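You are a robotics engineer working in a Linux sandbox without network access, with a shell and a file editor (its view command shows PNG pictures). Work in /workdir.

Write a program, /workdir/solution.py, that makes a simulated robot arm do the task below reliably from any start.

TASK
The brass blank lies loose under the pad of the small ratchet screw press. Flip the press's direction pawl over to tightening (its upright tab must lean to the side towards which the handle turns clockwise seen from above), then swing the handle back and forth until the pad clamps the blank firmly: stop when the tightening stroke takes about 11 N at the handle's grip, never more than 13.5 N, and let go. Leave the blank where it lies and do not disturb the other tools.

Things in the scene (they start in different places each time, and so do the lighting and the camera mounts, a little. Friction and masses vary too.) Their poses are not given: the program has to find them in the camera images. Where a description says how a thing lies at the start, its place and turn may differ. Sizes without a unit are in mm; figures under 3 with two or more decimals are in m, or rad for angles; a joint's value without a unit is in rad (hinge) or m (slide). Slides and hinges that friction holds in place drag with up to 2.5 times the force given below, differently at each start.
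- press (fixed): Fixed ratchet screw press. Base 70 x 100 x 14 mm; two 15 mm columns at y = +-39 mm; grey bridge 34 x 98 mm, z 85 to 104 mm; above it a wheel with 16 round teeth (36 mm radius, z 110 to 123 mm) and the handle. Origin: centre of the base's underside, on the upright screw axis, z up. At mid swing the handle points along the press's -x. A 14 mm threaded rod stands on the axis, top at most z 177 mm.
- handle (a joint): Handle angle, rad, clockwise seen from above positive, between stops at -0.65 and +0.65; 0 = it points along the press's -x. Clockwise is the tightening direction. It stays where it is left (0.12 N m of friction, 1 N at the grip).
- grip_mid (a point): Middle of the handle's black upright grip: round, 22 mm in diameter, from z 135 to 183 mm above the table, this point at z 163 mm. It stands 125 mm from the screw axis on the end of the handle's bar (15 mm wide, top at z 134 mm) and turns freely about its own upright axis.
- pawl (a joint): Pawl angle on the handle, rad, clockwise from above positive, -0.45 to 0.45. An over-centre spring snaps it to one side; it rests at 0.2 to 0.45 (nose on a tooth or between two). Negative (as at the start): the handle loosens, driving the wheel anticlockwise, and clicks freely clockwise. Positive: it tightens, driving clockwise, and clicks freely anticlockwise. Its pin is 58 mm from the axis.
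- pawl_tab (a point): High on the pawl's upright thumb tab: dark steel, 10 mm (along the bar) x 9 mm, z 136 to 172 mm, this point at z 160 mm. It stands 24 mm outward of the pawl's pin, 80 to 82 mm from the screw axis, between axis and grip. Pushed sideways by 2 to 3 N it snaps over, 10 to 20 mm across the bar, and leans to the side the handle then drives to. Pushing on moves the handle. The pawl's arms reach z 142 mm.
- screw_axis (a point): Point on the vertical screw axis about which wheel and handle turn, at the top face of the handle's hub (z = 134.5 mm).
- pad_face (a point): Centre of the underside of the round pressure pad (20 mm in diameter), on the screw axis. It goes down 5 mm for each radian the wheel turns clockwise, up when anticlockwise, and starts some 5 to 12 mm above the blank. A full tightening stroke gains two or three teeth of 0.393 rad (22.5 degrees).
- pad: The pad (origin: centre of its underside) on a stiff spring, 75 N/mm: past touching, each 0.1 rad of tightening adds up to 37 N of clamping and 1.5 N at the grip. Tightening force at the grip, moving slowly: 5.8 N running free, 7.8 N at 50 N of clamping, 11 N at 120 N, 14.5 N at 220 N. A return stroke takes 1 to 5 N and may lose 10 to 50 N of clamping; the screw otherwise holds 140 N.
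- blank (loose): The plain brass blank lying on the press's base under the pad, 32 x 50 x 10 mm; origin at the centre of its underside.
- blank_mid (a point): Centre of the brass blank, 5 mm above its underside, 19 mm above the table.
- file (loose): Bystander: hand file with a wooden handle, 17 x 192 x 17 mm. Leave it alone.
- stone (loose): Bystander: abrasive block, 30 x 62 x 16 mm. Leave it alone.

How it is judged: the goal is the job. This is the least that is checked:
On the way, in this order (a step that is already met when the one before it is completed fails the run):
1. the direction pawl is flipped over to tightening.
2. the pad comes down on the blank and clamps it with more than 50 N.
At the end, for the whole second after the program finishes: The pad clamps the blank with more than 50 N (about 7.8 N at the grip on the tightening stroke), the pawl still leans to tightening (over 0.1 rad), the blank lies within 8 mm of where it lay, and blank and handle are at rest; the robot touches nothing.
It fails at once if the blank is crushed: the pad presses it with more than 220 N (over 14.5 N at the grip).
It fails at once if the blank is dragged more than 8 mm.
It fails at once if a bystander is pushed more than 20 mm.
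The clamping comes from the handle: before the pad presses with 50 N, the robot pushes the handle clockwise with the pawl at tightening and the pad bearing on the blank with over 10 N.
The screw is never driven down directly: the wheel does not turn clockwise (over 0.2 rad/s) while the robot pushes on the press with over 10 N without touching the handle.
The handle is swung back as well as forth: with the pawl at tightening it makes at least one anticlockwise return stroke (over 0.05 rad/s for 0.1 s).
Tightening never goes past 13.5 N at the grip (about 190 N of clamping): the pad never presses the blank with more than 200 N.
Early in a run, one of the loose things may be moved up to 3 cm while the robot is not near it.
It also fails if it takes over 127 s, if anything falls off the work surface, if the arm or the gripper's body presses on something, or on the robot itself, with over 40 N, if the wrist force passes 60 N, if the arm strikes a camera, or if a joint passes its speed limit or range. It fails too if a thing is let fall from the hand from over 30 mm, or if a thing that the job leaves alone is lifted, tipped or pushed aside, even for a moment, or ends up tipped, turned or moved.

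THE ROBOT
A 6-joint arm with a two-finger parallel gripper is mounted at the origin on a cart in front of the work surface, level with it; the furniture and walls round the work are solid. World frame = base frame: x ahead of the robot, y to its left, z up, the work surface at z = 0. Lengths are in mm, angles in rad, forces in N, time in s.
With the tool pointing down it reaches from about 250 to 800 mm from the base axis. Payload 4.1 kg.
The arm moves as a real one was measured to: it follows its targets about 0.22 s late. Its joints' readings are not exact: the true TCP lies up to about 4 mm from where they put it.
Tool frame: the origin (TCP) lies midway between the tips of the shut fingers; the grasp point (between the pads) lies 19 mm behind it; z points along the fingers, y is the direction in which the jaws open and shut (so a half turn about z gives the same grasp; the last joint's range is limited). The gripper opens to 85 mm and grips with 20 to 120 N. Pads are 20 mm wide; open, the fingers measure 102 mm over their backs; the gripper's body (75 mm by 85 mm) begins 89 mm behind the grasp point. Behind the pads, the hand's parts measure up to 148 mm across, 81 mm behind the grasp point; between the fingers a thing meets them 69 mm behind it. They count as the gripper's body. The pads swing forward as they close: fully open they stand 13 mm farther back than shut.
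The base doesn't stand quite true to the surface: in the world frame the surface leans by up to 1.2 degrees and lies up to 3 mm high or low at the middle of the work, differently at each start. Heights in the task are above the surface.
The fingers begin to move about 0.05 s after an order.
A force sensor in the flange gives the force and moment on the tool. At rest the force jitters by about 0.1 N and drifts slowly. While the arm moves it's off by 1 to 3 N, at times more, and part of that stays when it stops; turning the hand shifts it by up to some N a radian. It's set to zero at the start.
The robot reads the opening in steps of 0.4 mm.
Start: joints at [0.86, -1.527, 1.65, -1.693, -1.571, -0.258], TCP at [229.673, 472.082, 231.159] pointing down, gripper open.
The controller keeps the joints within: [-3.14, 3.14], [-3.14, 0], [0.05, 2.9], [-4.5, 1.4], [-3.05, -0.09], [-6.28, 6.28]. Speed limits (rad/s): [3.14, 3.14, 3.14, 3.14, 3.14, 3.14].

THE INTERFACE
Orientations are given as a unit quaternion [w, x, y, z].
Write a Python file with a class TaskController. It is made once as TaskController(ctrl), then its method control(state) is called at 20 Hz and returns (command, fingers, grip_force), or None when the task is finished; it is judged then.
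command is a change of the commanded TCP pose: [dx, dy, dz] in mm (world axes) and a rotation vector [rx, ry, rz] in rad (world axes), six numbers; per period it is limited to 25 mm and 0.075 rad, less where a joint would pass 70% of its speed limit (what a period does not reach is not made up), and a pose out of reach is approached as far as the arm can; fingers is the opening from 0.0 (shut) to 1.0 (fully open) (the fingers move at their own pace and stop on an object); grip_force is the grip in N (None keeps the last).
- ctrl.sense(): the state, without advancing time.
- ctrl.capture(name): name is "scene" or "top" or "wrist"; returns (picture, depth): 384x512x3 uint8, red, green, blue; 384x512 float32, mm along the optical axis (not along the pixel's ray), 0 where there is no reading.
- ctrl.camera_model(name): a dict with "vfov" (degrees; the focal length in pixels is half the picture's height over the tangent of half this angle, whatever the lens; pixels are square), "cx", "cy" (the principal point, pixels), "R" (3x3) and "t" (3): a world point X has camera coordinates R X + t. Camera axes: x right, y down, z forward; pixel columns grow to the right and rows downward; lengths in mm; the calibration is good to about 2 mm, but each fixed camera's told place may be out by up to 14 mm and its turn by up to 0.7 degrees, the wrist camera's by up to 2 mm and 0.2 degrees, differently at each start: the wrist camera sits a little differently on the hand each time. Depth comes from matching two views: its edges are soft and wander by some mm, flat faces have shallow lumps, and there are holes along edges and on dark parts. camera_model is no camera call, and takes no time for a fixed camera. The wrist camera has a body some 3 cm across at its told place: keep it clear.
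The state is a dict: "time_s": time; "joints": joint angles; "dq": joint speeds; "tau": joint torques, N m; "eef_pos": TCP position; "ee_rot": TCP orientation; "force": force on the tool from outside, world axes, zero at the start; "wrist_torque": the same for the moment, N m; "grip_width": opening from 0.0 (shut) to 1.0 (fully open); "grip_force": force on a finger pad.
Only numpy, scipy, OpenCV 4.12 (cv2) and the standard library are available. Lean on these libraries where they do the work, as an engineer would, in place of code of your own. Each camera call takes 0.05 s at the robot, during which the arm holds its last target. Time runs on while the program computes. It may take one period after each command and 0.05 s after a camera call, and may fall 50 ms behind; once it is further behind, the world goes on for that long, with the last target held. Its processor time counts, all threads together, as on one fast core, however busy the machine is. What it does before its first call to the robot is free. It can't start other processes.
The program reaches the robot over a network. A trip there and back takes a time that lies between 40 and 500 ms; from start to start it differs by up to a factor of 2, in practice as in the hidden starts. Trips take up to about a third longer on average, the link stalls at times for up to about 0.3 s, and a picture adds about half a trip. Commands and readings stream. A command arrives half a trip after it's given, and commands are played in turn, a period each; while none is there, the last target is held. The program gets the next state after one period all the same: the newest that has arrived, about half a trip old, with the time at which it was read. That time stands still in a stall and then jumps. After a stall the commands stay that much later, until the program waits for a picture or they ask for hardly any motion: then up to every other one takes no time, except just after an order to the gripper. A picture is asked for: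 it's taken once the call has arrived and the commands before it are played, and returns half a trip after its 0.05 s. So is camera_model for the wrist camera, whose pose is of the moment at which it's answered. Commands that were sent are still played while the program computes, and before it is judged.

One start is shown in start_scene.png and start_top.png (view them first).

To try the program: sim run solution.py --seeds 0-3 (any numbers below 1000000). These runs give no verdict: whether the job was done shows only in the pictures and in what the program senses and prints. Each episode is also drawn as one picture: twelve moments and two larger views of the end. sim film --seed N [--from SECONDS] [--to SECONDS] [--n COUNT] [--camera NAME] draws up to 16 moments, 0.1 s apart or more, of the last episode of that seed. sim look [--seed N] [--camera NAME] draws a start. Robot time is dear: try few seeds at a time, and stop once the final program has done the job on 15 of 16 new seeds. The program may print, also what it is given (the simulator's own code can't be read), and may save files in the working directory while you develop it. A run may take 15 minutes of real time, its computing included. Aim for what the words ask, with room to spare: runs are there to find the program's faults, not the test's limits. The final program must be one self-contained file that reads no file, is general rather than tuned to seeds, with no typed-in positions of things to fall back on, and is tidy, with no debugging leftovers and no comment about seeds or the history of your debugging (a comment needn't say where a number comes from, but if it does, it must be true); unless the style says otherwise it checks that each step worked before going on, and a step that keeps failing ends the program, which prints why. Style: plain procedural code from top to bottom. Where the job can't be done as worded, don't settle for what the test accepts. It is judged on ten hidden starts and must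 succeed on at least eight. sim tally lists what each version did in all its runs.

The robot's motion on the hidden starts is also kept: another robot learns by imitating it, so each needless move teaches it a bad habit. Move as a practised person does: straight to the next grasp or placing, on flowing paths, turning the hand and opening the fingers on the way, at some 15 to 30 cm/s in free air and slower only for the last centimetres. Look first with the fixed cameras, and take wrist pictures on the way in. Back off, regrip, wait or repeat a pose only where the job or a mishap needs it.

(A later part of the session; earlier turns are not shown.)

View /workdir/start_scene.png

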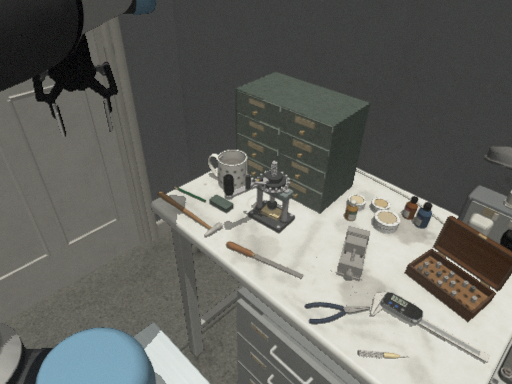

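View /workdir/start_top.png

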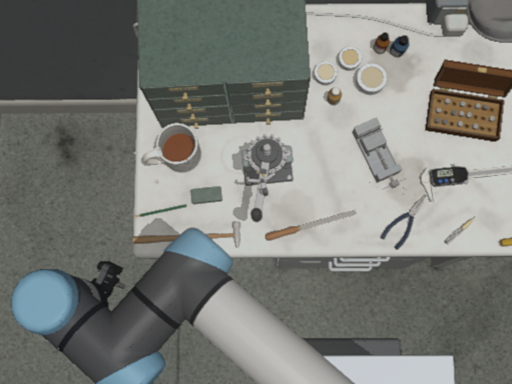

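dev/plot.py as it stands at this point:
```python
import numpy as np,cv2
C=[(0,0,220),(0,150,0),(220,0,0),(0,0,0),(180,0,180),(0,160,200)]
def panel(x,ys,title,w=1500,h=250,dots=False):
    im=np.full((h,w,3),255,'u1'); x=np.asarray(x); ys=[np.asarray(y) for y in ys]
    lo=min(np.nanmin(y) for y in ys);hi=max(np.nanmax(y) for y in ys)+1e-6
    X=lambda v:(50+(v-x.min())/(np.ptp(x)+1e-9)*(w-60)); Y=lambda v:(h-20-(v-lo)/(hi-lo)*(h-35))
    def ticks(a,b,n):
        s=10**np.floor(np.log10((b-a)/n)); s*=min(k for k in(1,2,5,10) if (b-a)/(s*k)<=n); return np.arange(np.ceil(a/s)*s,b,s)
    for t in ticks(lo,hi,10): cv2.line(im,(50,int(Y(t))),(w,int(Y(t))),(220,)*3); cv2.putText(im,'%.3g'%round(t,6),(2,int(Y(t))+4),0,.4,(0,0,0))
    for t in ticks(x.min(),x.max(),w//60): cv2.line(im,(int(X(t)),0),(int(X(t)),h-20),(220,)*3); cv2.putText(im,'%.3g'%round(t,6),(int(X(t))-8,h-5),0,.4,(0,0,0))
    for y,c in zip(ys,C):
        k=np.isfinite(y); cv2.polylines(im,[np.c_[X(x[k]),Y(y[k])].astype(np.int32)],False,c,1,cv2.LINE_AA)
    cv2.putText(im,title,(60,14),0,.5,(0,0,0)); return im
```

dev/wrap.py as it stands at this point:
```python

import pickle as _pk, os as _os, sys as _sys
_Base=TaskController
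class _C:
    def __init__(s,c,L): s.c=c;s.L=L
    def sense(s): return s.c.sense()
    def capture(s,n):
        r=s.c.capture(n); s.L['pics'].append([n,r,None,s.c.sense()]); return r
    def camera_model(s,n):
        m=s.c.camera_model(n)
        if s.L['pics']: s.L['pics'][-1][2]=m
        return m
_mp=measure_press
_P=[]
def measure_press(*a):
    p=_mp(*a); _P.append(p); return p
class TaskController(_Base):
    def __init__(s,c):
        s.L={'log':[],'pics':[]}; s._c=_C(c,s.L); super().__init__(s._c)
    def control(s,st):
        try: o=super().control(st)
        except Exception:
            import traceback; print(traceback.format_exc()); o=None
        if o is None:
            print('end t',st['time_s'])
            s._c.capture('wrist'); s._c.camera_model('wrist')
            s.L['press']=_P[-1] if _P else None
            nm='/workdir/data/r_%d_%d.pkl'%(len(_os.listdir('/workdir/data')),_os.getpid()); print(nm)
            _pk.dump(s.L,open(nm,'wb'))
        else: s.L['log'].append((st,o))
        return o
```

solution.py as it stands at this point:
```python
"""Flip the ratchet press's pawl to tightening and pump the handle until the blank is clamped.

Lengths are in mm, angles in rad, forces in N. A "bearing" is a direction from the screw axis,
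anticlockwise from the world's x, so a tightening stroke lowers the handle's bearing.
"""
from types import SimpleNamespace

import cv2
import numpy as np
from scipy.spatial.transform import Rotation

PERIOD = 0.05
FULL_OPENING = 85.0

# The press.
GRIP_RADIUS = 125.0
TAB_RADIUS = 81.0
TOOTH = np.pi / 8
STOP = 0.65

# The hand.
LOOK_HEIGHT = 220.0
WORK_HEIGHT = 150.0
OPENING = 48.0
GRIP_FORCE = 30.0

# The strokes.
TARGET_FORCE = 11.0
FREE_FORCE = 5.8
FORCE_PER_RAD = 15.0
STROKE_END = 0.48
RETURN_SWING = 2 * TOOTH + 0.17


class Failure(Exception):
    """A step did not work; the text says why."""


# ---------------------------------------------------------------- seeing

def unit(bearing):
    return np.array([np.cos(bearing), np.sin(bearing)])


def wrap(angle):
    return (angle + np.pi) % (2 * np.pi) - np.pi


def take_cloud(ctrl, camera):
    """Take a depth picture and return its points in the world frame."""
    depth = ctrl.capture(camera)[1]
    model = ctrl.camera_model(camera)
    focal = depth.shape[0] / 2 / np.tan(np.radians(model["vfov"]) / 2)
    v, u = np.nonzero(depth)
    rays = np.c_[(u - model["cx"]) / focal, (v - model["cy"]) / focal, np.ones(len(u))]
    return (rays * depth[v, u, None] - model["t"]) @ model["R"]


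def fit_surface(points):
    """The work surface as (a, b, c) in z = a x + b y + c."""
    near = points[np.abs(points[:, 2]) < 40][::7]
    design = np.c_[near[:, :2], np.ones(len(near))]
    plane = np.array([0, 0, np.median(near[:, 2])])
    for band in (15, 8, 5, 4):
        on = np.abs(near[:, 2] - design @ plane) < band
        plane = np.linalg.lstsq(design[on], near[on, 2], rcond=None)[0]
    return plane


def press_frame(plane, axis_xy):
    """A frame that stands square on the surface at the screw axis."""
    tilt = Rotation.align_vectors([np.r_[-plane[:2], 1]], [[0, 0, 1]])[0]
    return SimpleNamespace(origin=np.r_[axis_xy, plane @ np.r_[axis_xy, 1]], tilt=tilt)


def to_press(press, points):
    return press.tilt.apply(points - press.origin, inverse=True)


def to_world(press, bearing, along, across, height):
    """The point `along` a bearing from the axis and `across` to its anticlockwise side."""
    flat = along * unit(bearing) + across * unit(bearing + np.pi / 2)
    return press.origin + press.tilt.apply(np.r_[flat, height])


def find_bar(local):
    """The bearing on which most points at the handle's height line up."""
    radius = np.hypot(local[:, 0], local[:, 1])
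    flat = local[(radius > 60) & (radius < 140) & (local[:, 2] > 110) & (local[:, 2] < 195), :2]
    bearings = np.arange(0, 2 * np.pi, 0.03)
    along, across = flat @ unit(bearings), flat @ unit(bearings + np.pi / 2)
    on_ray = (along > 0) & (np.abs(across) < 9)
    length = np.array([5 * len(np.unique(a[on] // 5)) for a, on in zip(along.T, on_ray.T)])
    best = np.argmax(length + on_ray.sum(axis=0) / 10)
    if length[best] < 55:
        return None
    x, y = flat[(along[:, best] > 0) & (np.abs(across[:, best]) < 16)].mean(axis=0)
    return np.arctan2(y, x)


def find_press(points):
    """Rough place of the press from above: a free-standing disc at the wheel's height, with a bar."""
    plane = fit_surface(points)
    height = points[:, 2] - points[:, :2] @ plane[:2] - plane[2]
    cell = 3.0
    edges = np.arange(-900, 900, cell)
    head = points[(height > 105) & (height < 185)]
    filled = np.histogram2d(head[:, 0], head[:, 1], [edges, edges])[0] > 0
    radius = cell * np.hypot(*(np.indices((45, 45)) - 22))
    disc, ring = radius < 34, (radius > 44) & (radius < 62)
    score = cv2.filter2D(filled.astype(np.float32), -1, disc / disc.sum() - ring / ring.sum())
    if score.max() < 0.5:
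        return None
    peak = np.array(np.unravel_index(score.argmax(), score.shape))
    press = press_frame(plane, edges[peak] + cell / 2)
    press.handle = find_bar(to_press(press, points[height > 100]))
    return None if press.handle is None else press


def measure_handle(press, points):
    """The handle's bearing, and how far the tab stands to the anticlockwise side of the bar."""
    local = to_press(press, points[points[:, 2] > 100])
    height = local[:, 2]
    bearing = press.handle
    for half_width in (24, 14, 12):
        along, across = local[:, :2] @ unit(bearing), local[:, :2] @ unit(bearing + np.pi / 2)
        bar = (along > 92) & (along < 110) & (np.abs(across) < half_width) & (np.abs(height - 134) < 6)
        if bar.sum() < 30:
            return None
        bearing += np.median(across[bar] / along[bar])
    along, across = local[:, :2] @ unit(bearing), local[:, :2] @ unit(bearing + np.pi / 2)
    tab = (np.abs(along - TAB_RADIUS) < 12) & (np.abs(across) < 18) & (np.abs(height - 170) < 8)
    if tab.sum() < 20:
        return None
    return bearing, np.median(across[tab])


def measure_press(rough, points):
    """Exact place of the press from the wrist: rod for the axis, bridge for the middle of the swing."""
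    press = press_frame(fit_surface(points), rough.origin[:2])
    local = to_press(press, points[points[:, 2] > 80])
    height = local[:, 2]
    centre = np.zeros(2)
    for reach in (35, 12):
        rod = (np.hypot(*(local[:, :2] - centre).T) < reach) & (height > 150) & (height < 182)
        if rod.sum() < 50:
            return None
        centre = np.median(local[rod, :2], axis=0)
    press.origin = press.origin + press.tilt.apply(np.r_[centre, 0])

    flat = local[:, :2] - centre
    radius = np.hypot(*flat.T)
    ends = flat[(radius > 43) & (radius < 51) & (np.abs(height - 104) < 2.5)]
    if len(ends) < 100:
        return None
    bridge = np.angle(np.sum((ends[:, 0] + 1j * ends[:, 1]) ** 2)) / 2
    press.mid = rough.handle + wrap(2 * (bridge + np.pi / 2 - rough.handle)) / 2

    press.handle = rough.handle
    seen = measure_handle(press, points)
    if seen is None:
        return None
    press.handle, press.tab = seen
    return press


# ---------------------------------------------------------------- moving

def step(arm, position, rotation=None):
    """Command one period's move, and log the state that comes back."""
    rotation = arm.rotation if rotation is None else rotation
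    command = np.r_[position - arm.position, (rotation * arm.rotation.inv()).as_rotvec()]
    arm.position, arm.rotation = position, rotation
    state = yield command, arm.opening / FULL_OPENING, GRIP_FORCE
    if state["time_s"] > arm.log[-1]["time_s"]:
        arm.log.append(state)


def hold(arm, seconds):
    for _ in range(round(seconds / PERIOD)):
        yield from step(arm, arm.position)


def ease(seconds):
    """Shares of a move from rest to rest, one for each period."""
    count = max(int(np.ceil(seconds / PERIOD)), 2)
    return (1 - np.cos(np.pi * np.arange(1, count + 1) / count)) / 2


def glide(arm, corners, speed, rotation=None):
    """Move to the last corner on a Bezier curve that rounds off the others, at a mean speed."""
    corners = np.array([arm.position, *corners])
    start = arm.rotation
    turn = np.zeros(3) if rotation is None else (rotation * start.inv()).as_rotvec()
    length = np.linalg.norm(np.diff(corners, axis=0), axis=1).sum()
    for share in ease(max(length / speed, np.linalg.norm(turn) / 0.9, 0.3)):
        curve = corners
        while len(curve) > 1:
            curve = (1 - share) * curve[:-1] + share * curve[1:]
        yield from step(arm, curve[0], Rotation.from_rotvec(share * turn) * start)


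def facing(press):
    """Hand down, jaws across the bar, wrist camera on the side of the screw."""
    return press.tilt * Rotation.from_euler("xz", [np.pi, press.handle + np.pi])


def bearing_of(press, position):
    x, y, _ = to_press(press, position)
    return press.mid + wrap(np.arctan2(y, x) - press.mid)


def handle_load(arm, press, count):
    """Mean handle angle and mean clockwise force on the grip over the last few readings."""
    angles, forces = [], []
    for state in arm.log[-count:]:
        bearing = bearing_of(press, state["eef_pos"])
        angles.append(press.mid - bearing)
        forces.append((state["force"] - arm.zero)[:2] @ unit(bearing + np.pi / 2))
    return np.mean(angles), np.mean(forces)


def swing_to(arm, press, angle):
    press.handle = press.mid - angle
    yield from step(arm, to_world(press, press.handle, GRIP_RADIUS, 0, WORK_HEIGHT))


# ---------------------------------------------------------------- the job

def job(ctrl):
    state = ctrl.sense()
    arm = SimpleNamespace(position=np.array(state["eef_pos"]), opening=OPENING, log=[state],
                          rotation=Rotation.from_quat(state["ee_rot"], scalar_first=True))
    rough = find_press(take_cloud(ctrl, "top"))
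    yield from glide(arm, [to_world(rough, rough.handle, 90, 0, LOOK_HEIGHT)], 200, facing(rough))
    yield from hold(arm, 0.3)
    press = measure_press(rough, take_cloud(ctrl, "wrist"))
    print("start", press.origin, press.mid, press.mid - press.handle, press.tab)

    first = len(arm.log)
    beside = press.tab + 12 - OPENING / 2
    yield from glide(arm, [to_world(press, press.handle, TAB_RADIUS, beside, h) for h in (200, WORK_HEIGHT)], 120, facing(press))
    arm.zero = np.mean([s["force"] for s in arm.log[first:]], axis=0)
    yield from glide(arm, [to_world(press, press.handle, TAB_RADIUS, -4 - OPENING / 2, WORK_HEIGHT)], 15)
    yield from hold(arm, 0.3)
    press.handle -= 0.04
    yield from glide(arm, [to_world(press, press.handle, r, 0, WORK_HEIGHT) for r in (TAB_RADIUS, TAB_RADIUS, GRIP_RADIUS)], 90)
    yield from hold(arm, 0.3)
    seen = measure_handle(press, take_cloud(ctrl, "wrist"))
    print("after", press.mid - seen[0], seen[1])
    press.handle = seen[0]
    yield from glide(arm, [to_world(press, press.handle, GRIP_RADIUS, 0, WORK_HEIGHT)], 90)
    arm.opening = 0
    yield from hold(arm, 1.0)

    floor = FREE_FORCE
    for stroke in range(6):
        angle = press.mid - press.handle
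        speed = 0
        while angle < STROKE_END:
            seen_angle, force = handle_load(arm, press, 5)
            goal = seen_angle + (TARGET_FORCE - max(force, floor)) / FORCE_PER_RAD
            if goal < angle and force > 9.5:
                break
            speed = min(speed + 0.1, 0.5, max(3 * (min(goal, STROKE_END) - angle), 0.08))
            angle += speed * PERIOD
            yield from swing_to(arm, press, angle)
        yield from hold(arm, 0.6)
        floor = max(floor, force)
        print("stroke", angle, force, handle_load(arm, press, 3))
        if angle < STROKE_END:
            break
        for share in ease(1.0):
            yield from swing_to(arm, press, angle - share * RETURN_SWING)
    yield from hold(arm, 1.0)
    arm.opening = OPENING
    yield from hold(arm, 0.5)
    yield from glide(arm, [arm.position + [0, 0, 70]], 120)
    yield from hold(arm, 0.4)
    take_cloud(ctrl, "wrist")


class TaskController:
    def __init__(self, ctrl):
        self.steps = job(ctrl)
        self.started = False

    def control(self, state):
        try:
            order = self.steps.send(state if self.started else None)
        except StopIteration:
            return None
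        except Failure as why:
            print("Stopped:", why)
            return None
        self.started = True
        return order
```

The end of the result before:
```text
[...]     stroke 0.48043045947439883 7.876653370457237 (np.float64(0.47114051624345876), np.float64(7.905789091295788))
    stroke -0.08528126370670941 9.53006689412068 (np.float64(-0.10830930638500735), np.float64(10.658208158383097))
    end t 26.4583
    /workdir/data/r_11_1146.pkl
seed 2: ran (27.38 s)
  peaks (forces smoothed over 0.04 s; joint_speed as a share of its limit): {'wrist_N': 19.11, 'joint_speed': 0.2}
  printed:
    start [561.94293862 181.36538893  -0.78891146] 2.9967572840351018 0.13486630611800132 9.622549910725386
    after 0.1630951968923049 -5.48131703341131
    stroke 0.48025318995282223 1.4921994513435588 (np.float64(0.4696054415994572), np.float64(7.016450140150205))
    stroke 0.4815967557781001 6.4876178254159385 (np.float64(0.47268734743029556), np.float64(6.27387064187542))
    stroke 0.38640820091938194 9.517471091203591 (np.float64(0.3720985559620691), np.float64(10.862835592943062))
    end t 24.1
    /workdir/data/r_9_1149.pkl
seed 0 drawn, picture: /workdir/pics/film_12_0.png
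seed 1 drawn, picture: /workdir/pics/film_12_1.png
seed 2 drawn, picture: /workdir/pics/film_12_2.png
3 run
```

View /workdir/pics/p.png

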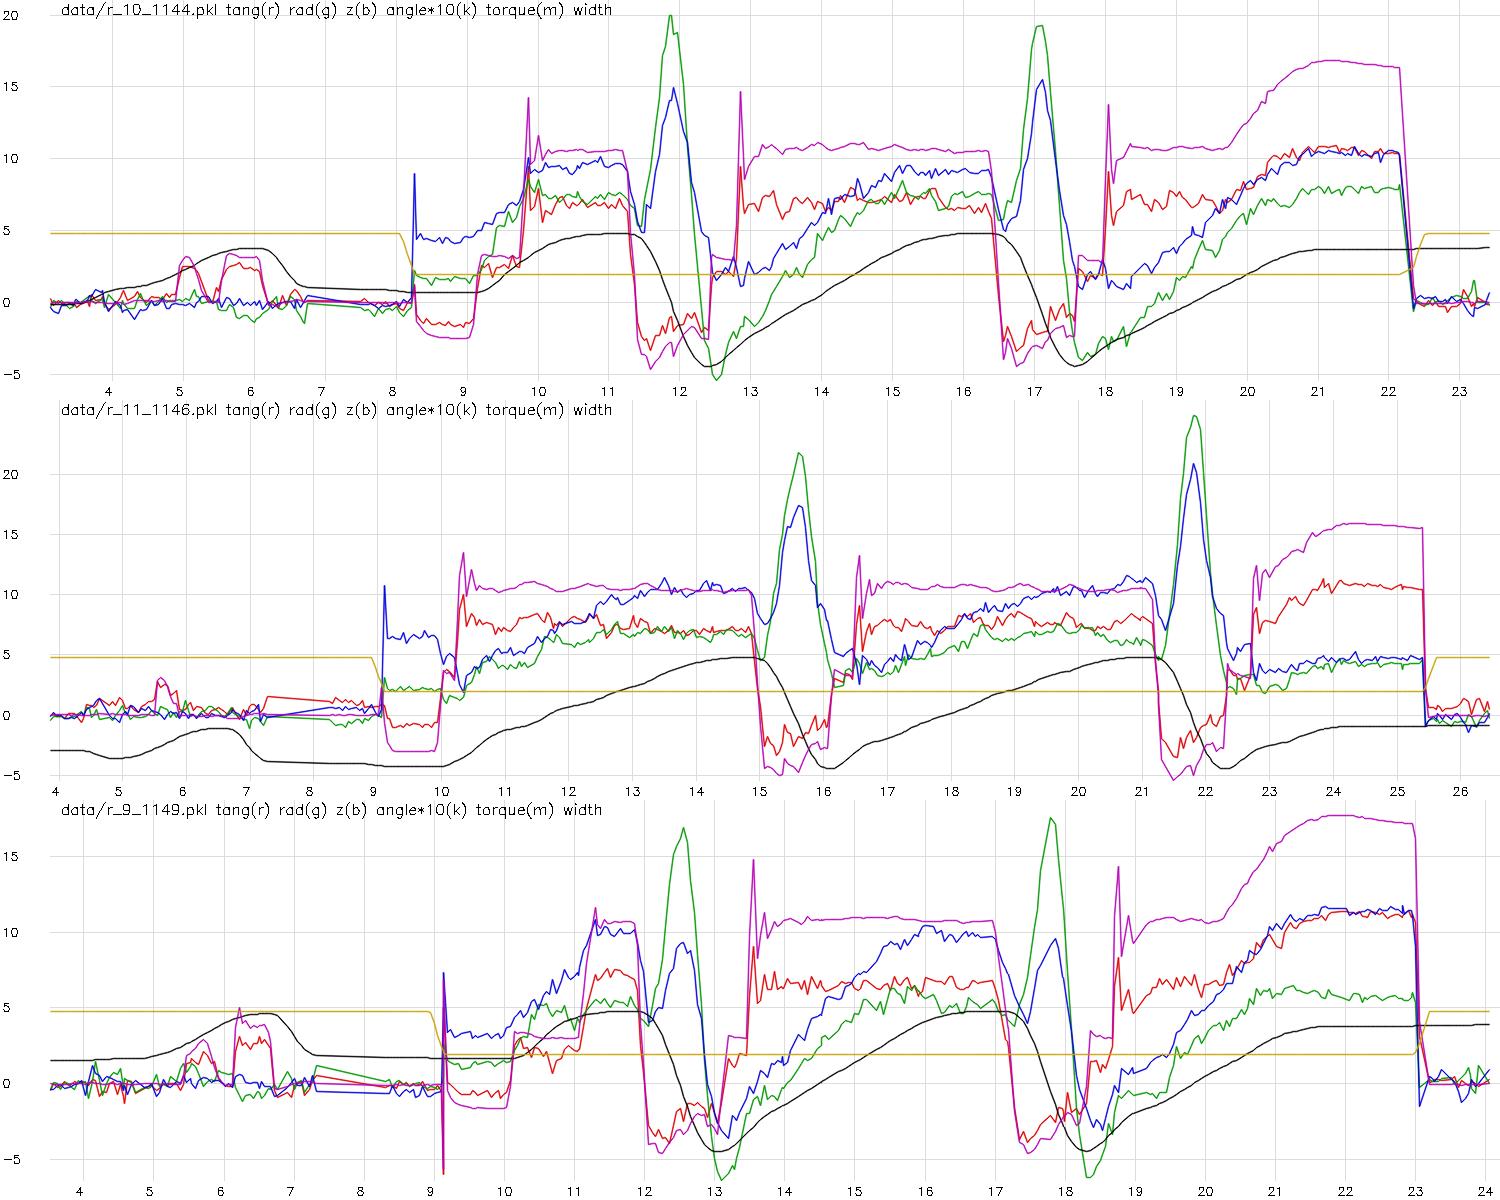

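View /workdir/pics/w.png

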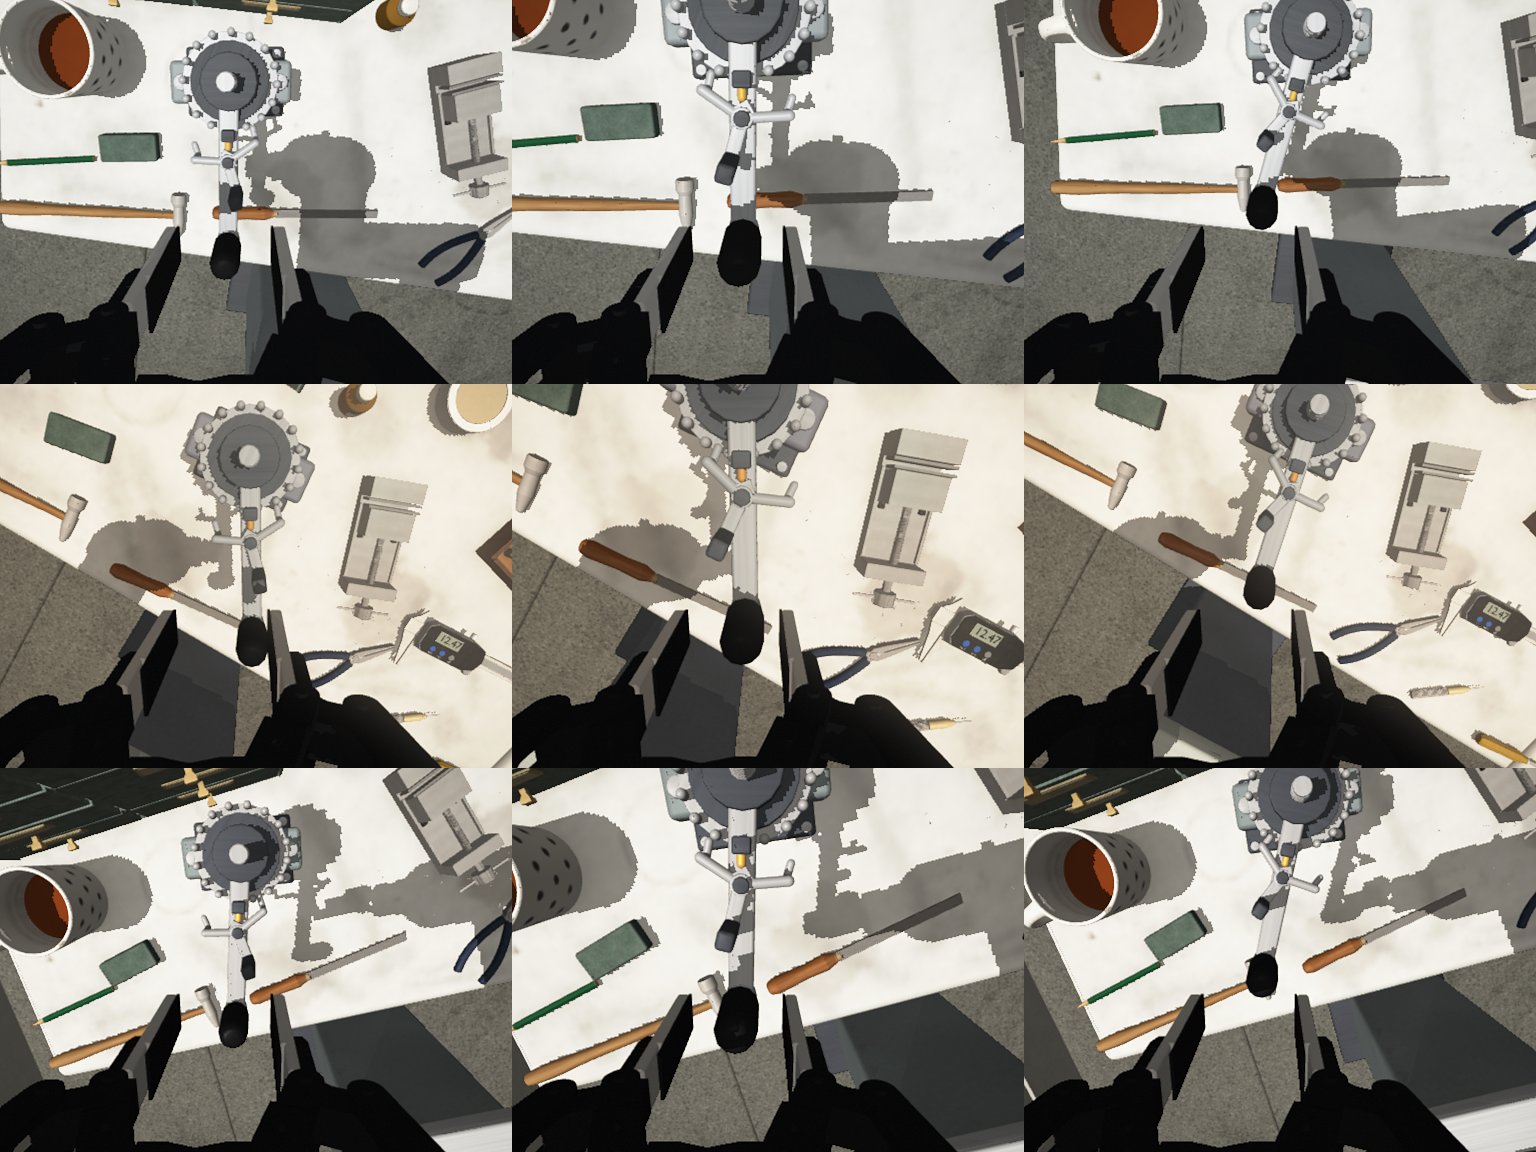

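```bash
cd /workdir; cat > dev/t5.py <<'E'
import sys;sys.path[:0]=['dev','.']
from solution import *;from plot import *
import pickle,glob
P=[]
for f in (sys.argv[1:] or sorted(glob.glob('data/r_*'))):
    L=pickle.load(open(f,'rb'));S=[s for s,c in L['log']];p=L['press']
    g=lambda k:np.array([s[k] for s in S]);t=g('time_s')
    t0=[q[3]['time_s'] for q in L['pics'] if q[0]=='wrist'][0]
    i0=np.argmax(t>t0-.05)
    F=g('force');T=g('wrist_torque');F=F-F[i0:i0+14].mean(0);T=T-T[i0:i0+14].mean(0)
    b=np.array([bearing_of(p,x) for x in g('eef_pos')]); X=to_press(p,g('eef_pos'))
    ft=(F[:,:2]*unit(b+np.pi/2).T).sum(1);fr=(F[:,:2]*unit(b).T).sum(1)
    tt=(T[:,:2]*unit(b).T).sum(1); tr=-(T[:,:2]*unit(b+np.pi/2).T).sum(1)
    k=(g('grip_width')<.26)&(t>t0); w=np.gradient(p.mid-b)/.05
    print(f,'lever',1/np.polyfit(tt[k],ft[k],1)[0],np.polyfit(tt[k],ft[k],1)[1],'radial lever',np.polyfit(fr[k],tr[k],1),'width',np.median(g('grip_width')[k])*85,np.median(g('grip_force')[k]))
    r=np.hypot(X[:,0],X[:,1])-125
    P+=[panel(t[k],[r[k],X[k,2]-150,fr[k]/10,F[k,2]/10,w[k]],'r(r) z(g) fr/10(b) fz/10(k) w',h=350)]
    A=np.c_[r,np.ones(len(r)),p.mid-b][k];print(' fr~',np.linalg.lstsq(A,fr[k],rcond=None)[0], 'r~w2',np.polyfit(w[k]**2,r[k],1))
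cv2.imwrite('pics/p.png',np.vstack(P))
E
python3 dev/t5.py
```

View /workdir/pics/p.png

View /workdir/pics/film_12_1.png

```text
data/r_10_1144.pkl lever 0.29743442651073304 0.11592617786775508 radial lever [0.29612804 0.00215602] width 19.615690866510537 32.31371318226593
 fr~ [-24.70454187  -2.60560763  43.67914338] r~w2 [-0.4083434   0.00790213]
data/r_11_1146.pkl lever 0.3009605491629884 0.8726418347896742 radial lever [0.30294734 0.07448202] width 19.615690866510537 31.96611418894463
 fr~ [-23.39161665   6.53438229  12.76621386] r~w2 [-0.32260705  0.0831116 ]
data/r_9_1149.pkl lever 0.29775040413022363 -0.21410566392873445 radial lever [ 0.28891123 -0.03382842] width 19.615690866510537 31.977160297058163
 fr~ [-23.57989443  -4.28154112  32.96809646] r~w2 [-0.18770961 -0.0965202 ]
```

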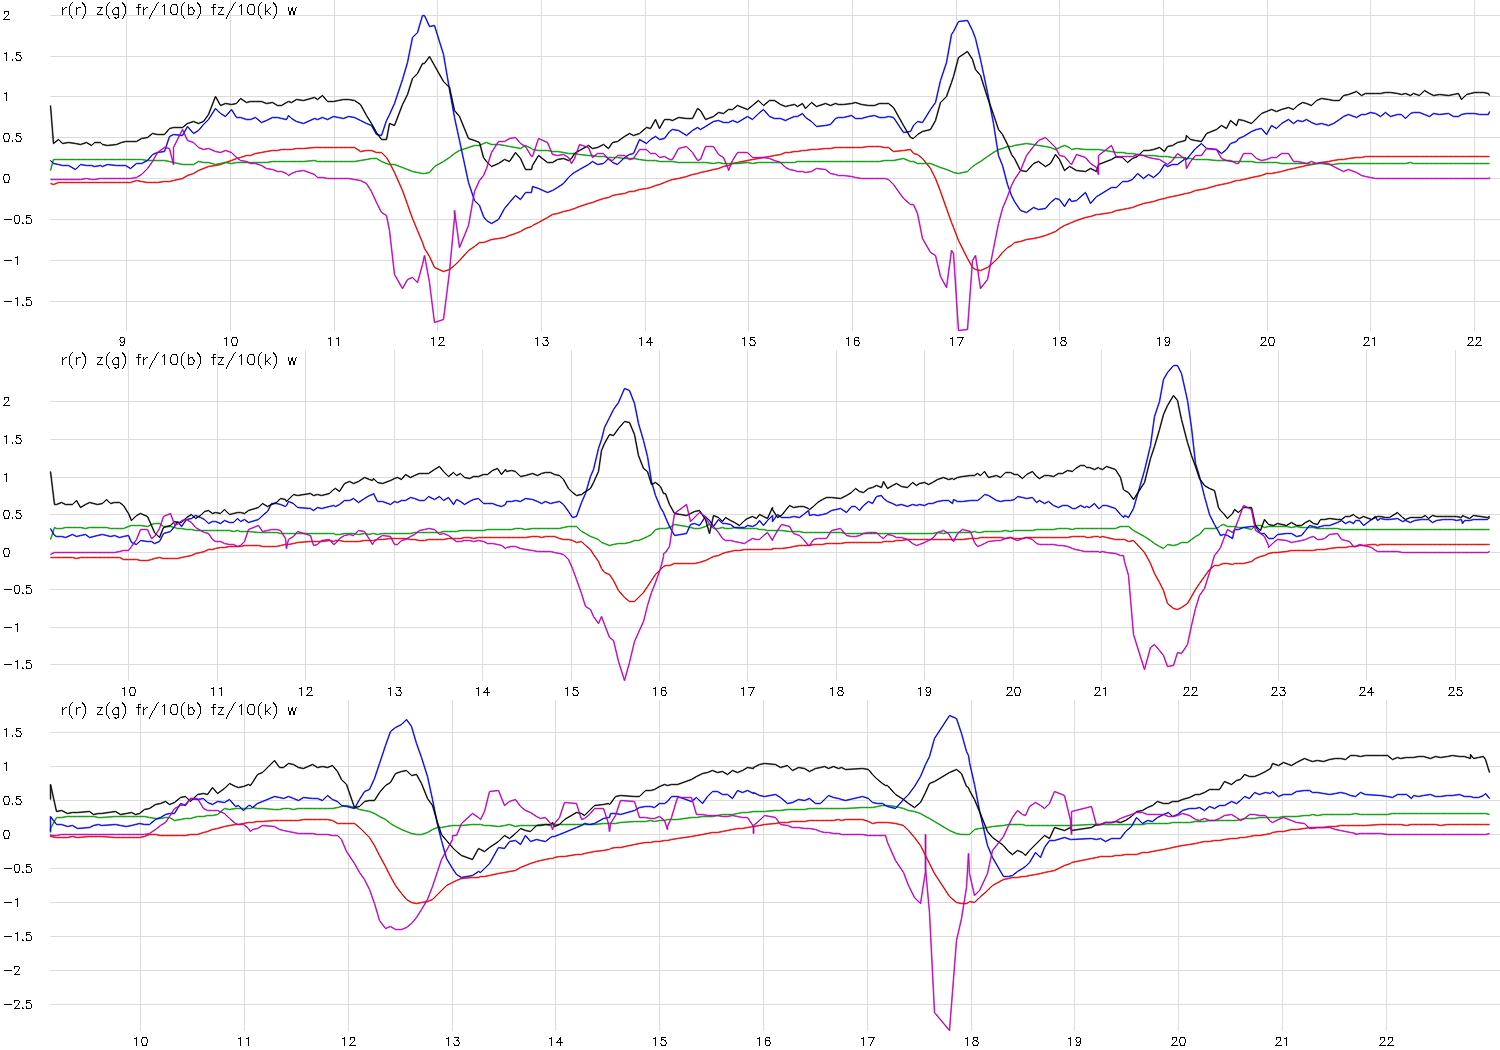

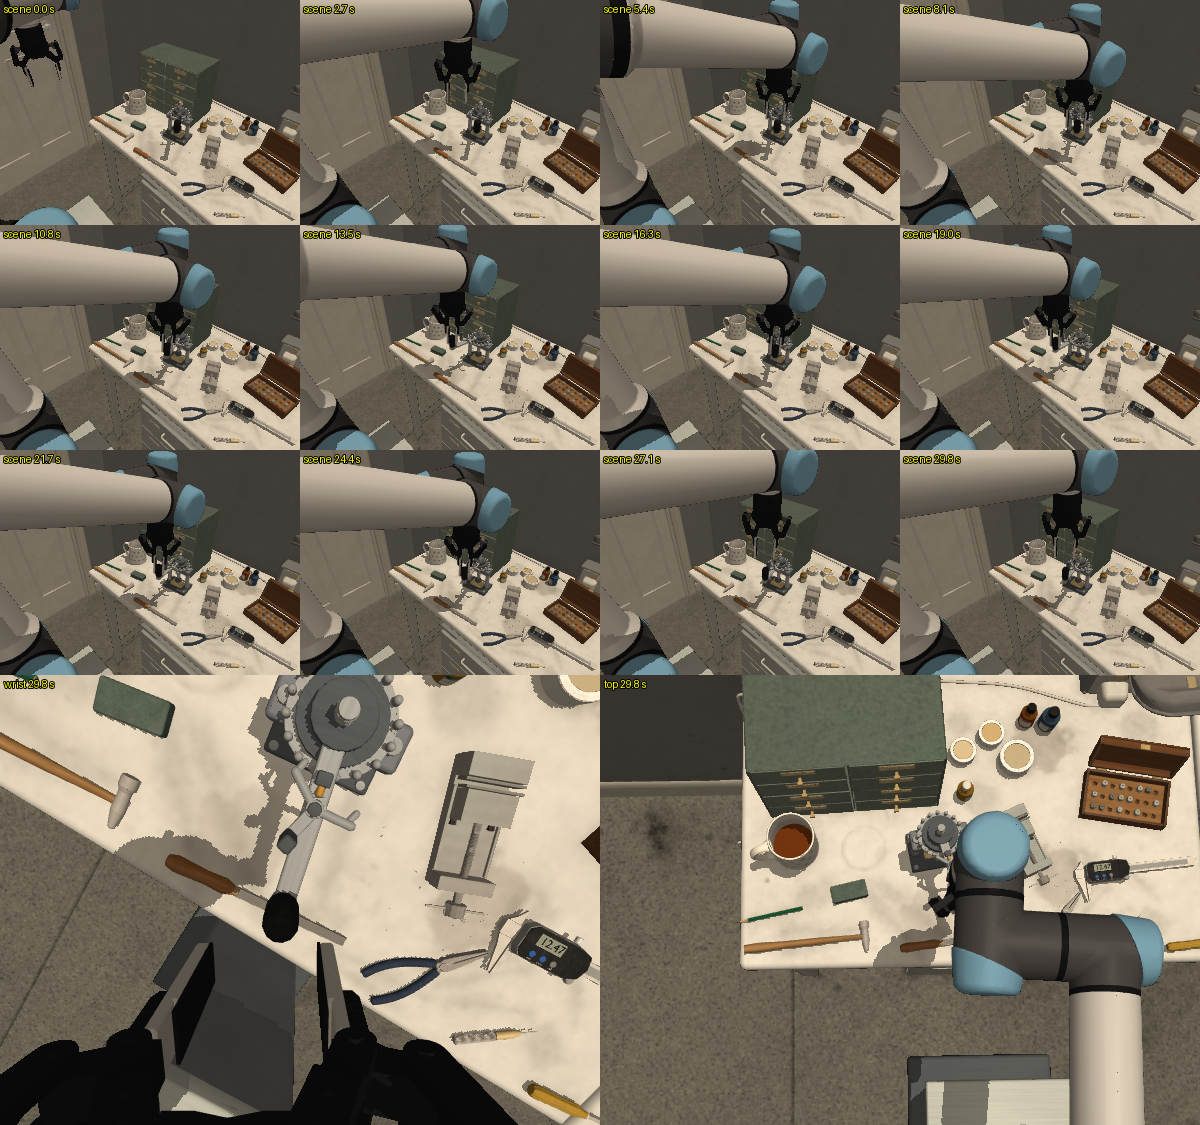

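```bash
cd /workdir; cat > solution.py <<'E'
"""Flip the ratchet press's pawl to tightening and pump the handle until the blank is clamped.

The top camera finds the press and the wrist camera measures it on the way in. The open fingers
come down astride the pawl's tab, one of them pushes it over, and they slide out along the bar
onto the grip. The grip turns freely, so the hand swings it without turning, which keeps the
wrist sensor's zero still.

Lengths are in mm, angles in rad, forces in N. A "bearing" is a direction from the screw axis,
anticlockwise from the world's x. The handle's "angle" is clockwise from the middle of its swing.
"""
from types import SimpleNamespace

import cv2
import numpy as np
from scipy.spatial.transform import Rotation

PERIOD = 0.05
TRIES = 3

# The press.
GRIP_RADIUS = 125.0
TAB_RADIUS = 81.0
TOOTH = np.pi / 8
HANDLE_STOP = 0.65
SCREW_LEAD = 5.0            # pad travel for each radian of the wheel
ROD_TOP_AT_TOUCH = 159.0    # height of the rod's top when the pad meets the blank
FORCE_PER_RAD = 15.0        # rise of the force at the grip once the pad bears

# The hand.
FULL_OPENING = 85.0
WORK_OPENING = 48.0
NEAR_OPENING = 36.0         # clear of the grip, and of the tab at any handle angle
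GRIP_FORCE = 25.0
LOOK_HEIGHT = 220.0
WORK_HEIGHT = 150.0         # fingertips above the pawl's arms, well down the tab and the grip
CHECK_RADIUS = 99.0         # fingers between the tab and the grip
SENSOR_LEVER = 0.298        # wrist moment (N m) for each N sideways on the held grip
ARC_CUT = 0.9               # the lagging arm runs inside an arc by this much per (rad/s)^2
GIVE = 0.08                 # mm/s that the arc yields to each N of radial load
OVERLOAD = 40.0

# The strokes.
AIM_FORCE = 11.2
DONE_FORCE = 10.8
STROKE_END = 0.47
STROKE_LIMIT = 0.56         # a stroke that will finish the job may run on to here
RETURN_SWING = 2 * TOOTH + 0.17
STROKE_SPEED = 1.0          # rad/s
CATCH_SPEED = 0.4           # rad/s, until the pawl has caught a tooth


class Failure(Exception):
    """A step did not work; the text says why."""


# ---------------------------------------------------------------- geometry

def unit(bearing):
    return np.array([np.cos(bearing), np.sin(bearing)])


def wrap(angle):
    return (angle + np.pi) % (2 * np.pi) - np.pi


def along_across(points, bearing):
    """Distances along a bearing from the axis, and to its anticlockwise side."""
    return points[..., :2] @ unit(bearing), points[..., :2] @ unit(bearing + np.pi / 2)


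def press_frame(plane, axis_xy):
    """A frame that stands square on the surface at the screw axis."""
    tilt = Rotation.align_vectors([np.r_[-plane[:2], 1]], [[0, 0, 1]])[0]
    return SimpleNamespace(origin=np.r_[axis_xy, plane @ np.r_[axis_xy, 1]], tilt=tilt)


def to_press(press, points):
    return press.tilt.apply(points - press.origin, inverse=True)


def by_handle(press, along, across=0.0, height=WORK_HEIGHT):
    """The world point given along and across the handle."""
    flat = along * unit(press.handle) + across * unit(press.handle + np.pi / 2)
    return press.origin + press.tilt.apply(np.r_[flat, height])


def astride(press):
    """Hand down, jaws across the bar, wrist camera on the side of the screw."""
    return press.tilt * Rotation.from_euler("xz", [np.pi, press.handle + np.pi])


# ---------------------------------------------------------------- seeing

def take_cloud(ctrl, camera):
    """Take a depth picture and return its points in the world frame."""
    depth = ctrl.capture(camera)[1]
    model = ctrl.camera_model(camera)
    focal = depth.shape[0] / 2 / np.tan(np.radians(model["vfov"]) / 2)
    v, u = np.nonzero(depth)
    rays = np.c_[(u - model["cx"]) / focal, (v - model["cy"]) / focal, np.ones(len(u))]
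    return (rays * depth[v, u, None] - model["t"]) @ model["R"]


def look(ctrl, camera, what, measure):
    """Take pictures until `measure` finds its thing in one."""
    for _ in range(TRIES):
        found = measure(take_cloud(ctrl, camera))
        if found is not None:
            return found
    raise Failure(f"the {camera} camera does not show {what}")


def fit_surface(points):
    """The work surface as (a, b, c) in z = a x + b y + c."""
    near = points[np.abs(points[:, 2]) < 40][::7]
    design = np.c_[near[:, :2], np.ones(len(near))]
    plane = np.array([0, 0, np.median(near[:, 2])])
    for band in (15, 8, 5, 4):
        on = np.abs(near[:, 2] - design @ plane) < band
        plane = np.linalg.lstsq(design[on], near[on, 2], rcond=None)[0]
    return plane


def find_bar(points, bearings):
    """Of the given bearings, the one along which the points make the longest line, and its length."""
    along, across = along_across(points, bearings)
    on_line = (along > 0) & (np.abs(across) < 8)
    lengths = np.array([5 * len(np.unique(a[on] // 5)) for a, on in zip(along.T, on_line.T)])
    best = np.argmax(lengths + 20 * on_line.sum(axis=0) / max(len(points), 1))
    return bearings[best], lengths[best]


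def find_press(points):
    """Rough place of the press from above: a free-standing disc at the wheel's height, with a bar."""
    plane = fit_surface(points)
    height = points[:, 2] - points[:, :2] @ plane[:2] - plane[2]
    head = points[(height > 105) & (height < 190), :2]
    cell = 3.0
    edges = np.arange(-900, 900, cell)
    filled = np.histogram2d(*head.T, [edges, edges])[0] > 0
    radius = cell * np.hypot(*(np.indices((45, 45)) - 22))
    disc, ring = radius < 34, (radius > 44) & (radius < 62)
    score = cv2.filter2D(filled.astype(np.float32), -1, disc / disc.sum() - ring / ring.sum())
    if score.max() < 0.5:
        return None
    axis = edges[list(np.unravel_index(score.argmax(), score.shape))] + cell / 2

    outer = head[np.abs(np.hypot(*(head - axis).T) - 100) < 40] - axis
    bearing, length = find_bar(outer, np.arange(0, 2 * np.pi, 0.03))
    if length < 55:
        return None
    along, across = along_across(outer, bearing)
    bar = (along > 0) & (np.abs(across) < 16)
    press = press_frame(np.zeros(3), axis)
    press.handle = bearing + across[bar].mean() / along[bar].mean()
    return press


def measure_handle(press, points):
    """The handle's bearing, and how far the tab stands to the anticlockwise side of the bar."""
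    local = to_press(press, points[points[:, 2] > 100])
    radius = np.hypot(local[:, 0], local[:, 1])
    level = local[(np.abs(local[:, 2] - 134) < 6) & (radius > 25) & (radius < 112)]
    bearing, length = find_bar(level[::3], press.handle + np.arange(-0.4, 0.4, 0.02))
    if length < 40:
        return None
    for _ in range(2):
        along, across = along_across(level, bearing)
        bar = (along > 92) & (np.abs(across) < 13)
        if bar.sum() < 30:
            bar = (along > 0) & (along < 50) & (np.abs(across) < 11)
        if bar.sum() < 30:
            return None
        bearing += np.median(across[bar] / along[bar])
    along, across = along_across(local, bearing)
    tab = (along > 70) & (along < 86) & (np.abs(across) < 18) & (np.abs(local[:, 2] - 170) < 8)
    if tab.sum() < 20:
        return None
    return bearing, np.median(across[tab])


def measure_press(rough, points):
    """The press from close by: its rod gives the axis and the pad's gap, its bridge the mid swing."""
    press = press_frame(fit_surface(points), rough.origin[:2])
    local = to_press(press, points[points[:, 2] > 80])
    height = local[:, 2]
    top = np.zeros(3)
    for reach in (42, 12):
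        rod = (np.hypot(*(local - top)[:, :2].T) < reach) & (height > 150) & (height < 182)
        if rod.sum() < 50:
            return None
        top = np.median(local[rod], axis=0)
    press.origin = press.origin + press.tilt.apply(np.r_[top[:2], 0])
    press.free_turn = (top[2] - ROD_TOP_AT_TOUCH) / SCREW_LEAD

    # Doubling the bearings lays the bridge's two ends on one another.
    flat = (local[:, 0] - top[0]) + 1j * (local[:, 1] - top[1])
    ends = flat[(np.abs(np.abs(flat) - 46) < 3) & (np.abs(height - 104) < 2.5)] ** 2
    if len(ends) < 100:
        return None
    sides = np.percentile(np.angle(ends / ends.sum()), [5, 95])
    bridge = (np.angle(ends.sum()) + sides.mean()) / 2
    press.mid = rough.handle + wrap(2 * (bridge + np.pi / 2 - rough.handle)) / 2

    press.handle = rough.handle
    handle = measure_handle(press, points)
    if handle is None:
        return None
    press.handle, press.tab = handle
    return press


# ---------------------------------------------------------------- moving and feeling

def step(arm, position, rotation=None):
    """Command one period's move and log the state that comes back."""
    rotation = arm.rotation if rotation is None else rotation
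    command = np.r_[position - arm.position, (rotation * arm.rotation.inv()).as_rotvec()]
    arm.position, arm.rotation = position, rotation
    state = yield command, arm.opening / FULL_OPENING, GRIP_FORCE
    if state["time_s"] > arm.log[-1]["time_s"]:
        arm.log.append(state)


def hold(arm, seconds):
    for _ in range(round(seconds / PERIOD)):
        yield from step(arm, arm.position)


def ease(seconds):
    """Shares of a move from rest to rest, one for each period."""
    count = int(np.ceil(seconds / PERIOD))
    return (1 - np.cos(np.pi * np.arange(1, count + 1) / count)) / 2


def glide(arm, corners, speed, rotation=None):
    """Move to the last corner at a mean speed, on a Bezier curve that rounds off the others."""
    corners = np.array([arm.position, *corners])
    start = arm.rotation
    turn = np.zeros(3) if rotation is None else (rotation * start.inv()).as_rotvec()
    length = np.linalg.norm(np.diff(corners, axis=0), axis=1).sum()
    for share in ease(max(length / speed, np.linalg.norm(turn) / 0.9, 0.3)):
        curve = corners
        while len(curve) > 1:
            curve = (1 - share) * curve[:-1] + share * curve[1:]
        yield from step(arm, curve[0], Rotation.from_rotvec(share * turn) * start)


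def check_load(arm):
    if np.linalg.norm(arm.log[-1]["force"]) > OVERLOAD:
        raise Failure("the wrist is overloaded")


def feel(arm, press, states):
    """Median handle angle, tightening force and outward pull of the grip in the given states."""
    readings = []
    for state in states:
        x, y, _ = to_press(press, state["eef_pos"])
        bearing = np.arctan2(y, x)
        # The wrist's moment shows a sideways force with far less noise than its force reading does.
        moment = state["wrist_torque"] - arm.moment_zero
        outward, resisting = along_across(np.array([-moment[1], moment[0]]) / SENSOR_LEVER, bearing)
        readings.append((wrap(press.mid - bearing), resisting, outward))
    return np.median(readings, axis=0)


def swing_to(arm, press, angle):
    """One period's move of the held grip along its arc, yielding to radial load."""
    check_load(arm)
    outward = feel(arm, press, arm.log[-3:])[2]
    press.origin[:2] += GIVE * PERIOD * outward * unit(press.handle)
    speed = (press.mid - press.handle - angle) / PERIOD
    press.handle = press.mid - angle
    yield from step(arm, by_handle(press, GRIP_RADIUS + ARC_CUT * speed ** 2))


# ---------------------------------------------------------------- the steps

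def approach(ctrl, arm):
    """Find the press, go above its pawl and measure it from there."""
    rough = look(ctrl, "top", "the press", find_press)
    yield from glide(arm, [by_handle(rough, TAB_RADIUS, 0, LOOK_HEIGHT)], 200, astride(rough))
    yield from hold(arm, 0.25)
    return look(ctrl, "wrist", "the press", lambda points: measure_press(rough, points))


def flip_pawl(ctrl, arm, press):
    """Push the tab clockwise with one finger's pad, further each time if the handle slips instead."""
    for attempt in range(TRIES):
        room = (HANDLE_STOP - 0.03 - (press.mid - press.handle)) * TAB_RADIUS
        past_middle = np.clip(room, 2, 5 + 10 * attempt)
        beside = press.tab + 12 - WORK_OPENING / 2
        above = by_handle(press, TAB_RADIUS, beside, to_press(press, arm.position)[2])
        yield from glide(arm, [above, by_handle(press, TAB_RADIUS, beside)], 120, astride(press))
        yield from glide(arm, [by_handle(press, TAB_RADIUS, -past_middle - WORK_OPENING / 2)], 35)

        press.handle -= (past_middle - 2) / TAB_RADIUS
        yield from glide(arm, [by_handle(press, TAB_RADIUS), by_handle(press, CHECK_RADIUS)], 90)
        yield from hold(arm, 0.25)
        press.handle, press.tab = look(ctrl, "wrist", "the pawl",
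                                       lambda points: measure_handle(press, points))
        if press.tab < -2:
            return
    raise Failure("the pawl does not flip to tightening")


def take_grip(arm, press):
    """Slide out along the bar, zero the wrist sensor on the way, and close on the grip."""
    first = len(arm.log)
    yield from glide(arm, [by_handle(press, CHECK_RADIUS), by_handle(press, GRIP_RADIUS)], 70)
    arm.moment_zero = np.median([state["wrist_torque"] for state in arm.log[first - 1:]], axis=0)
    for _ in range(TRIES):
        arm.opening = 0.0
        for _ in range(round(2.5 / PERIOD)):
            yield from hold(arm, PERIOD)
            state = arm.log[-1]
            if state["grip_force"] > GRIP_FORCE / 2 and 16 < state["grip_width"] * FULL_OPENING < 26:
                return
        arm.opening = WORK_OPENING
        yield from hold(arm, 0.6)
    raise Failure("the fingers do not close on the grip")


def tightening_stroke(arm, press, caught_by, free_until, last_force):
    """Swing clockwise to the stroke's end, or until the force is reached: then return True.

    Readings come late, so the command never leads them by more than the turn that would bring the
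    force to its aim if the pad bore from there on. Up to `free_until` the pad is known to add no
    load. While the pawl takes up its slack the last stroke's force stands in for the reading.
    """
    angle, speed = press.mid - press.handle, 0.0
    for _ in range(round(15 / PERIOD)):
        felt_angle, force, _ = feel(arm, press, arm.log[-5:])
        if force > DONE_FORCE:
            return True
        goal = max(free_until, min(felt_angle, angle) + (AIM_FORCE - max(force, last_force)) / FORCE_PER_RAD)
        if goal > STROKE_LIMIT:
            if angle > STROKE_END - 0.01:
                return False
            goal = STROKE_END
        top_speed = CATCH_SPEED if angle < caught_by else STROKE_SPEED
        left = max(goal - angle, 0.0)
        speed = min(speed + 0.15, top_speed, np.sqrt(5 * left), 7 * left)
        angle += speed * PERIOD
        yield from swing_to(arm, press, angle)
    raise Failure("the tightening stroke makes no headway")


def return_stroke(arm, press, end):
    start = press.mid - press.handle
    for share in ease(0.35 + 0.75 * (start - end)):
        yield from swing_to(arm, press, start + share * (end - start))


def tighten(arm, press):
    """Pump the handle until the tightening stroke takes the force."""
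    if press.mid - press.handle > 0.1:
        yield from return_stroke(arm, press, STROKE_END - RETURN_SWING)
    catch = press.mid - press.handle    # the earliest angle at which the pawl can catch a tooth
    slack = TOOTH                       # and how much later it may
    free_turn, last_force = press.free_turn, 0.0
    while free_turn > -1.8:
        first = len(arm.log)
        done = yield from tightening_stroke(arm, press, catch + slack, catch + max(free_turn, 0), last_force)
        end = press.mid - press.handle
        free_turn -= end - catch
        if done:
            if free_turn > 0.3:
                raise Failure("the handle jams before the pad is down")
            print(f"Clamped: {feel(arm, press, arm.log[-3:])[1]:.1f} N at the grip.")
            return
        yield from return_stroke(arm, press, end - RETURN_SWING)
        catch, slack = end - 2 * TOOTH, 0.02
        turned_at = first + np.argmax([feel(arm, press, [state])[0] for state in arm.log[first:]])
        last_force = min(feel(arm, press, arm.log[turned_at - 4:turned_at + 1])[1], DONE_FORCE - 0.5)
    raise Failure("the force does not rise: the pad does not meet the blank")


def let_go(arm, press):
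    """Open a little and lift the fingers clear of the grip."""
    arm.opening = NEAR_OPENING
    yield from hold(arm, 0.2)
    yield from glide(arm, [by_handle(press, GRIP_RADIUS, 0, LOOK_HEIGHT)], 130)
    yield from hold(arm, 0.25)
    if arm.log[-1]["grip_width"] * FULL_OPENING < 28:
        raise Failure("the fingers did not open")


def job(ctrl):
    state = ctrl.sense()
    arm = SimpleNamespace(position=np.array(state["eef_pos"]), opening=WORK_OPENING, log=[state],
                          rotation=Rotation.from_quat(state["ee_rot"], scalar_first=True))
    press = yield from approach(ctrl, arm)
    yield from flip_pawl(ctrl, arm, press)
    try:
        yield from take_grip(arm, press)
        yield from tighten(arm, press)
    except Failure:
        yield from let_go(arm, press)
        raise
    yield from let_go(arm, press)


class TaskController:
    """Plays the job, which yields one command a period and is sent the next state."""

    def __init__(self, ctrl):
        self.steps = job(ctrl)
        self.started = False

    def control(self, state):
        try:
            order = self.steps.send(state if self.started else None)
        except StopIteration:
            return None
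        except Failure as why:
            print(f"Stopped: {why}.")
            return None
        self.started = True
        return order
E
python3 - <<'E'
s=open('/workdir/dev/wrap.py').read()
s=s.replace("    p=_mp(*a); _P.append(p); return p","""    p=_mp(*a); _P.append(p)
    if p is not None: print('press',p.origin.round(1),'rough err',(p.origin-a[0].origin).round(0),'mid %.2f angle %.2f tab %.1f free %.2f'%(p.mid,p.mid-p.handle,p.tab,p.free_turn))
    return p
_mh=measure_handle
def measure_handle(p,x):
    r=_mh(p,x); print('handle',r and ('%.3f tab %.1f'%(p.mid-r[0],r[1]))); return r
_ts=tightening_stroke
def tightening_stroke(arm,press,*a):
    r=yield from _ts(arm,press,*a); print(' stroke',np.round(a,2),'end %.2f'%(press.mid-press.handle),r); return r""")
open('/workdir/dev/wrap.py','w').write(s)
s=open('/workdir/dev/t4.py').read()
s=s.replace("import pickle,glob","import pickle,glob\ndef bearing_of(p,x):\n    x,y,_=to_press(p,x);return p.mid+wrap(np.arctan2(y,x)-p.mid)").replace("/.19","/.298").replace("h=400","h=330")
s=s.replace("    W.append","    print(f,'peak tang %.1f final %.1f raw %.1f'%(tt[k].max(),np.median(tt[g('grip_width')<.26][-6:-1]),np.median(ft[g('grip_width')<.26][-8:-1])),'peak clamp-phase %.1f'%tt[g('grip_width')<.26][-15:].max(),'end',tt[-1].round(2))\n    W.append")
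open('/workdir/dev/t4.py','w').write(s)
E
cat > dev/t6.py <<'E'
import sys;sys.path[:0]=['dev','.']
from solution import *
import pickle,glob,time
class C:
    def __init__(s,p,m):s.p=p;s.m=m
    def capture(s,n):return s.p
    def camera_model(s,n):return s.m
for f in sorted(glob.glob('data/g*')):
    d=pickle.load(open(f,'rb'));t=time.time();p=find_press(take_cloud(C(d['top'],d['top_m']),''));print(p.origin,p.handle,time.time()-t)
for f in sorted(glob.glob('data/r*')):
    L=pickle.load(open(f,'rb'));X=[take_cloud(C(q[1],q[2]),'') for q in L['pics']]
    r=find_press(X[0]);t=time.time();p=measure_press(r,X[1]);t=time.time()-t
    print(p.origin,p.mid,L['press'].mid,p.handle,p.tab,p.free_turn,t,measure_handle(p,X[2]))
E
python3 dev/t6.py
```

```text
[541.5 199.5   0. ] 4.015885107999845 0.051676034927368164
[562.5 220.5   0. ] 3.271068350092876 0.02864384651184082
[574.5 184.5   0. ] 2.898014593121999 0.02396845817565918
[544.5 145.5   0. ] 3.7420129312093655 0.022664785385131836
[544.5 124.5   0. ] 2.336147258299325 0.022315263748168945
[502.5 226.5   0. ] 3.1346706717911013 0.02315664291381836
[554.23916807 224.84986381   3.7404338 ] 3.3066719803348024 -2.9681790581662595 3.2667579150475765 7.467786432434929 1.3918579091004346 0.00797271728515625 (np.float64(3.24674151770914), np.float64(-6.129115160930552))
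[ 5.49305382e+02  1.32146067e+02 -2.24197512e-01] 3.309760022227821 -2.99545296704684 3.7273216188792255 5.882335575432812 1.5760305184401546 0.008401155471801758 (np.float64(3.7180584160190735), np.float64(-10.989234483013924))
[561.94293862 181.36538893  -0.78891146] 2.992572323897127 2.9967572840351018 2.862255968852732 9.59422936301306 1.2244010163559096 0.00905919075012207 (np.float64(2.8318994449978274), np.float64(-5.070819561186006))
```

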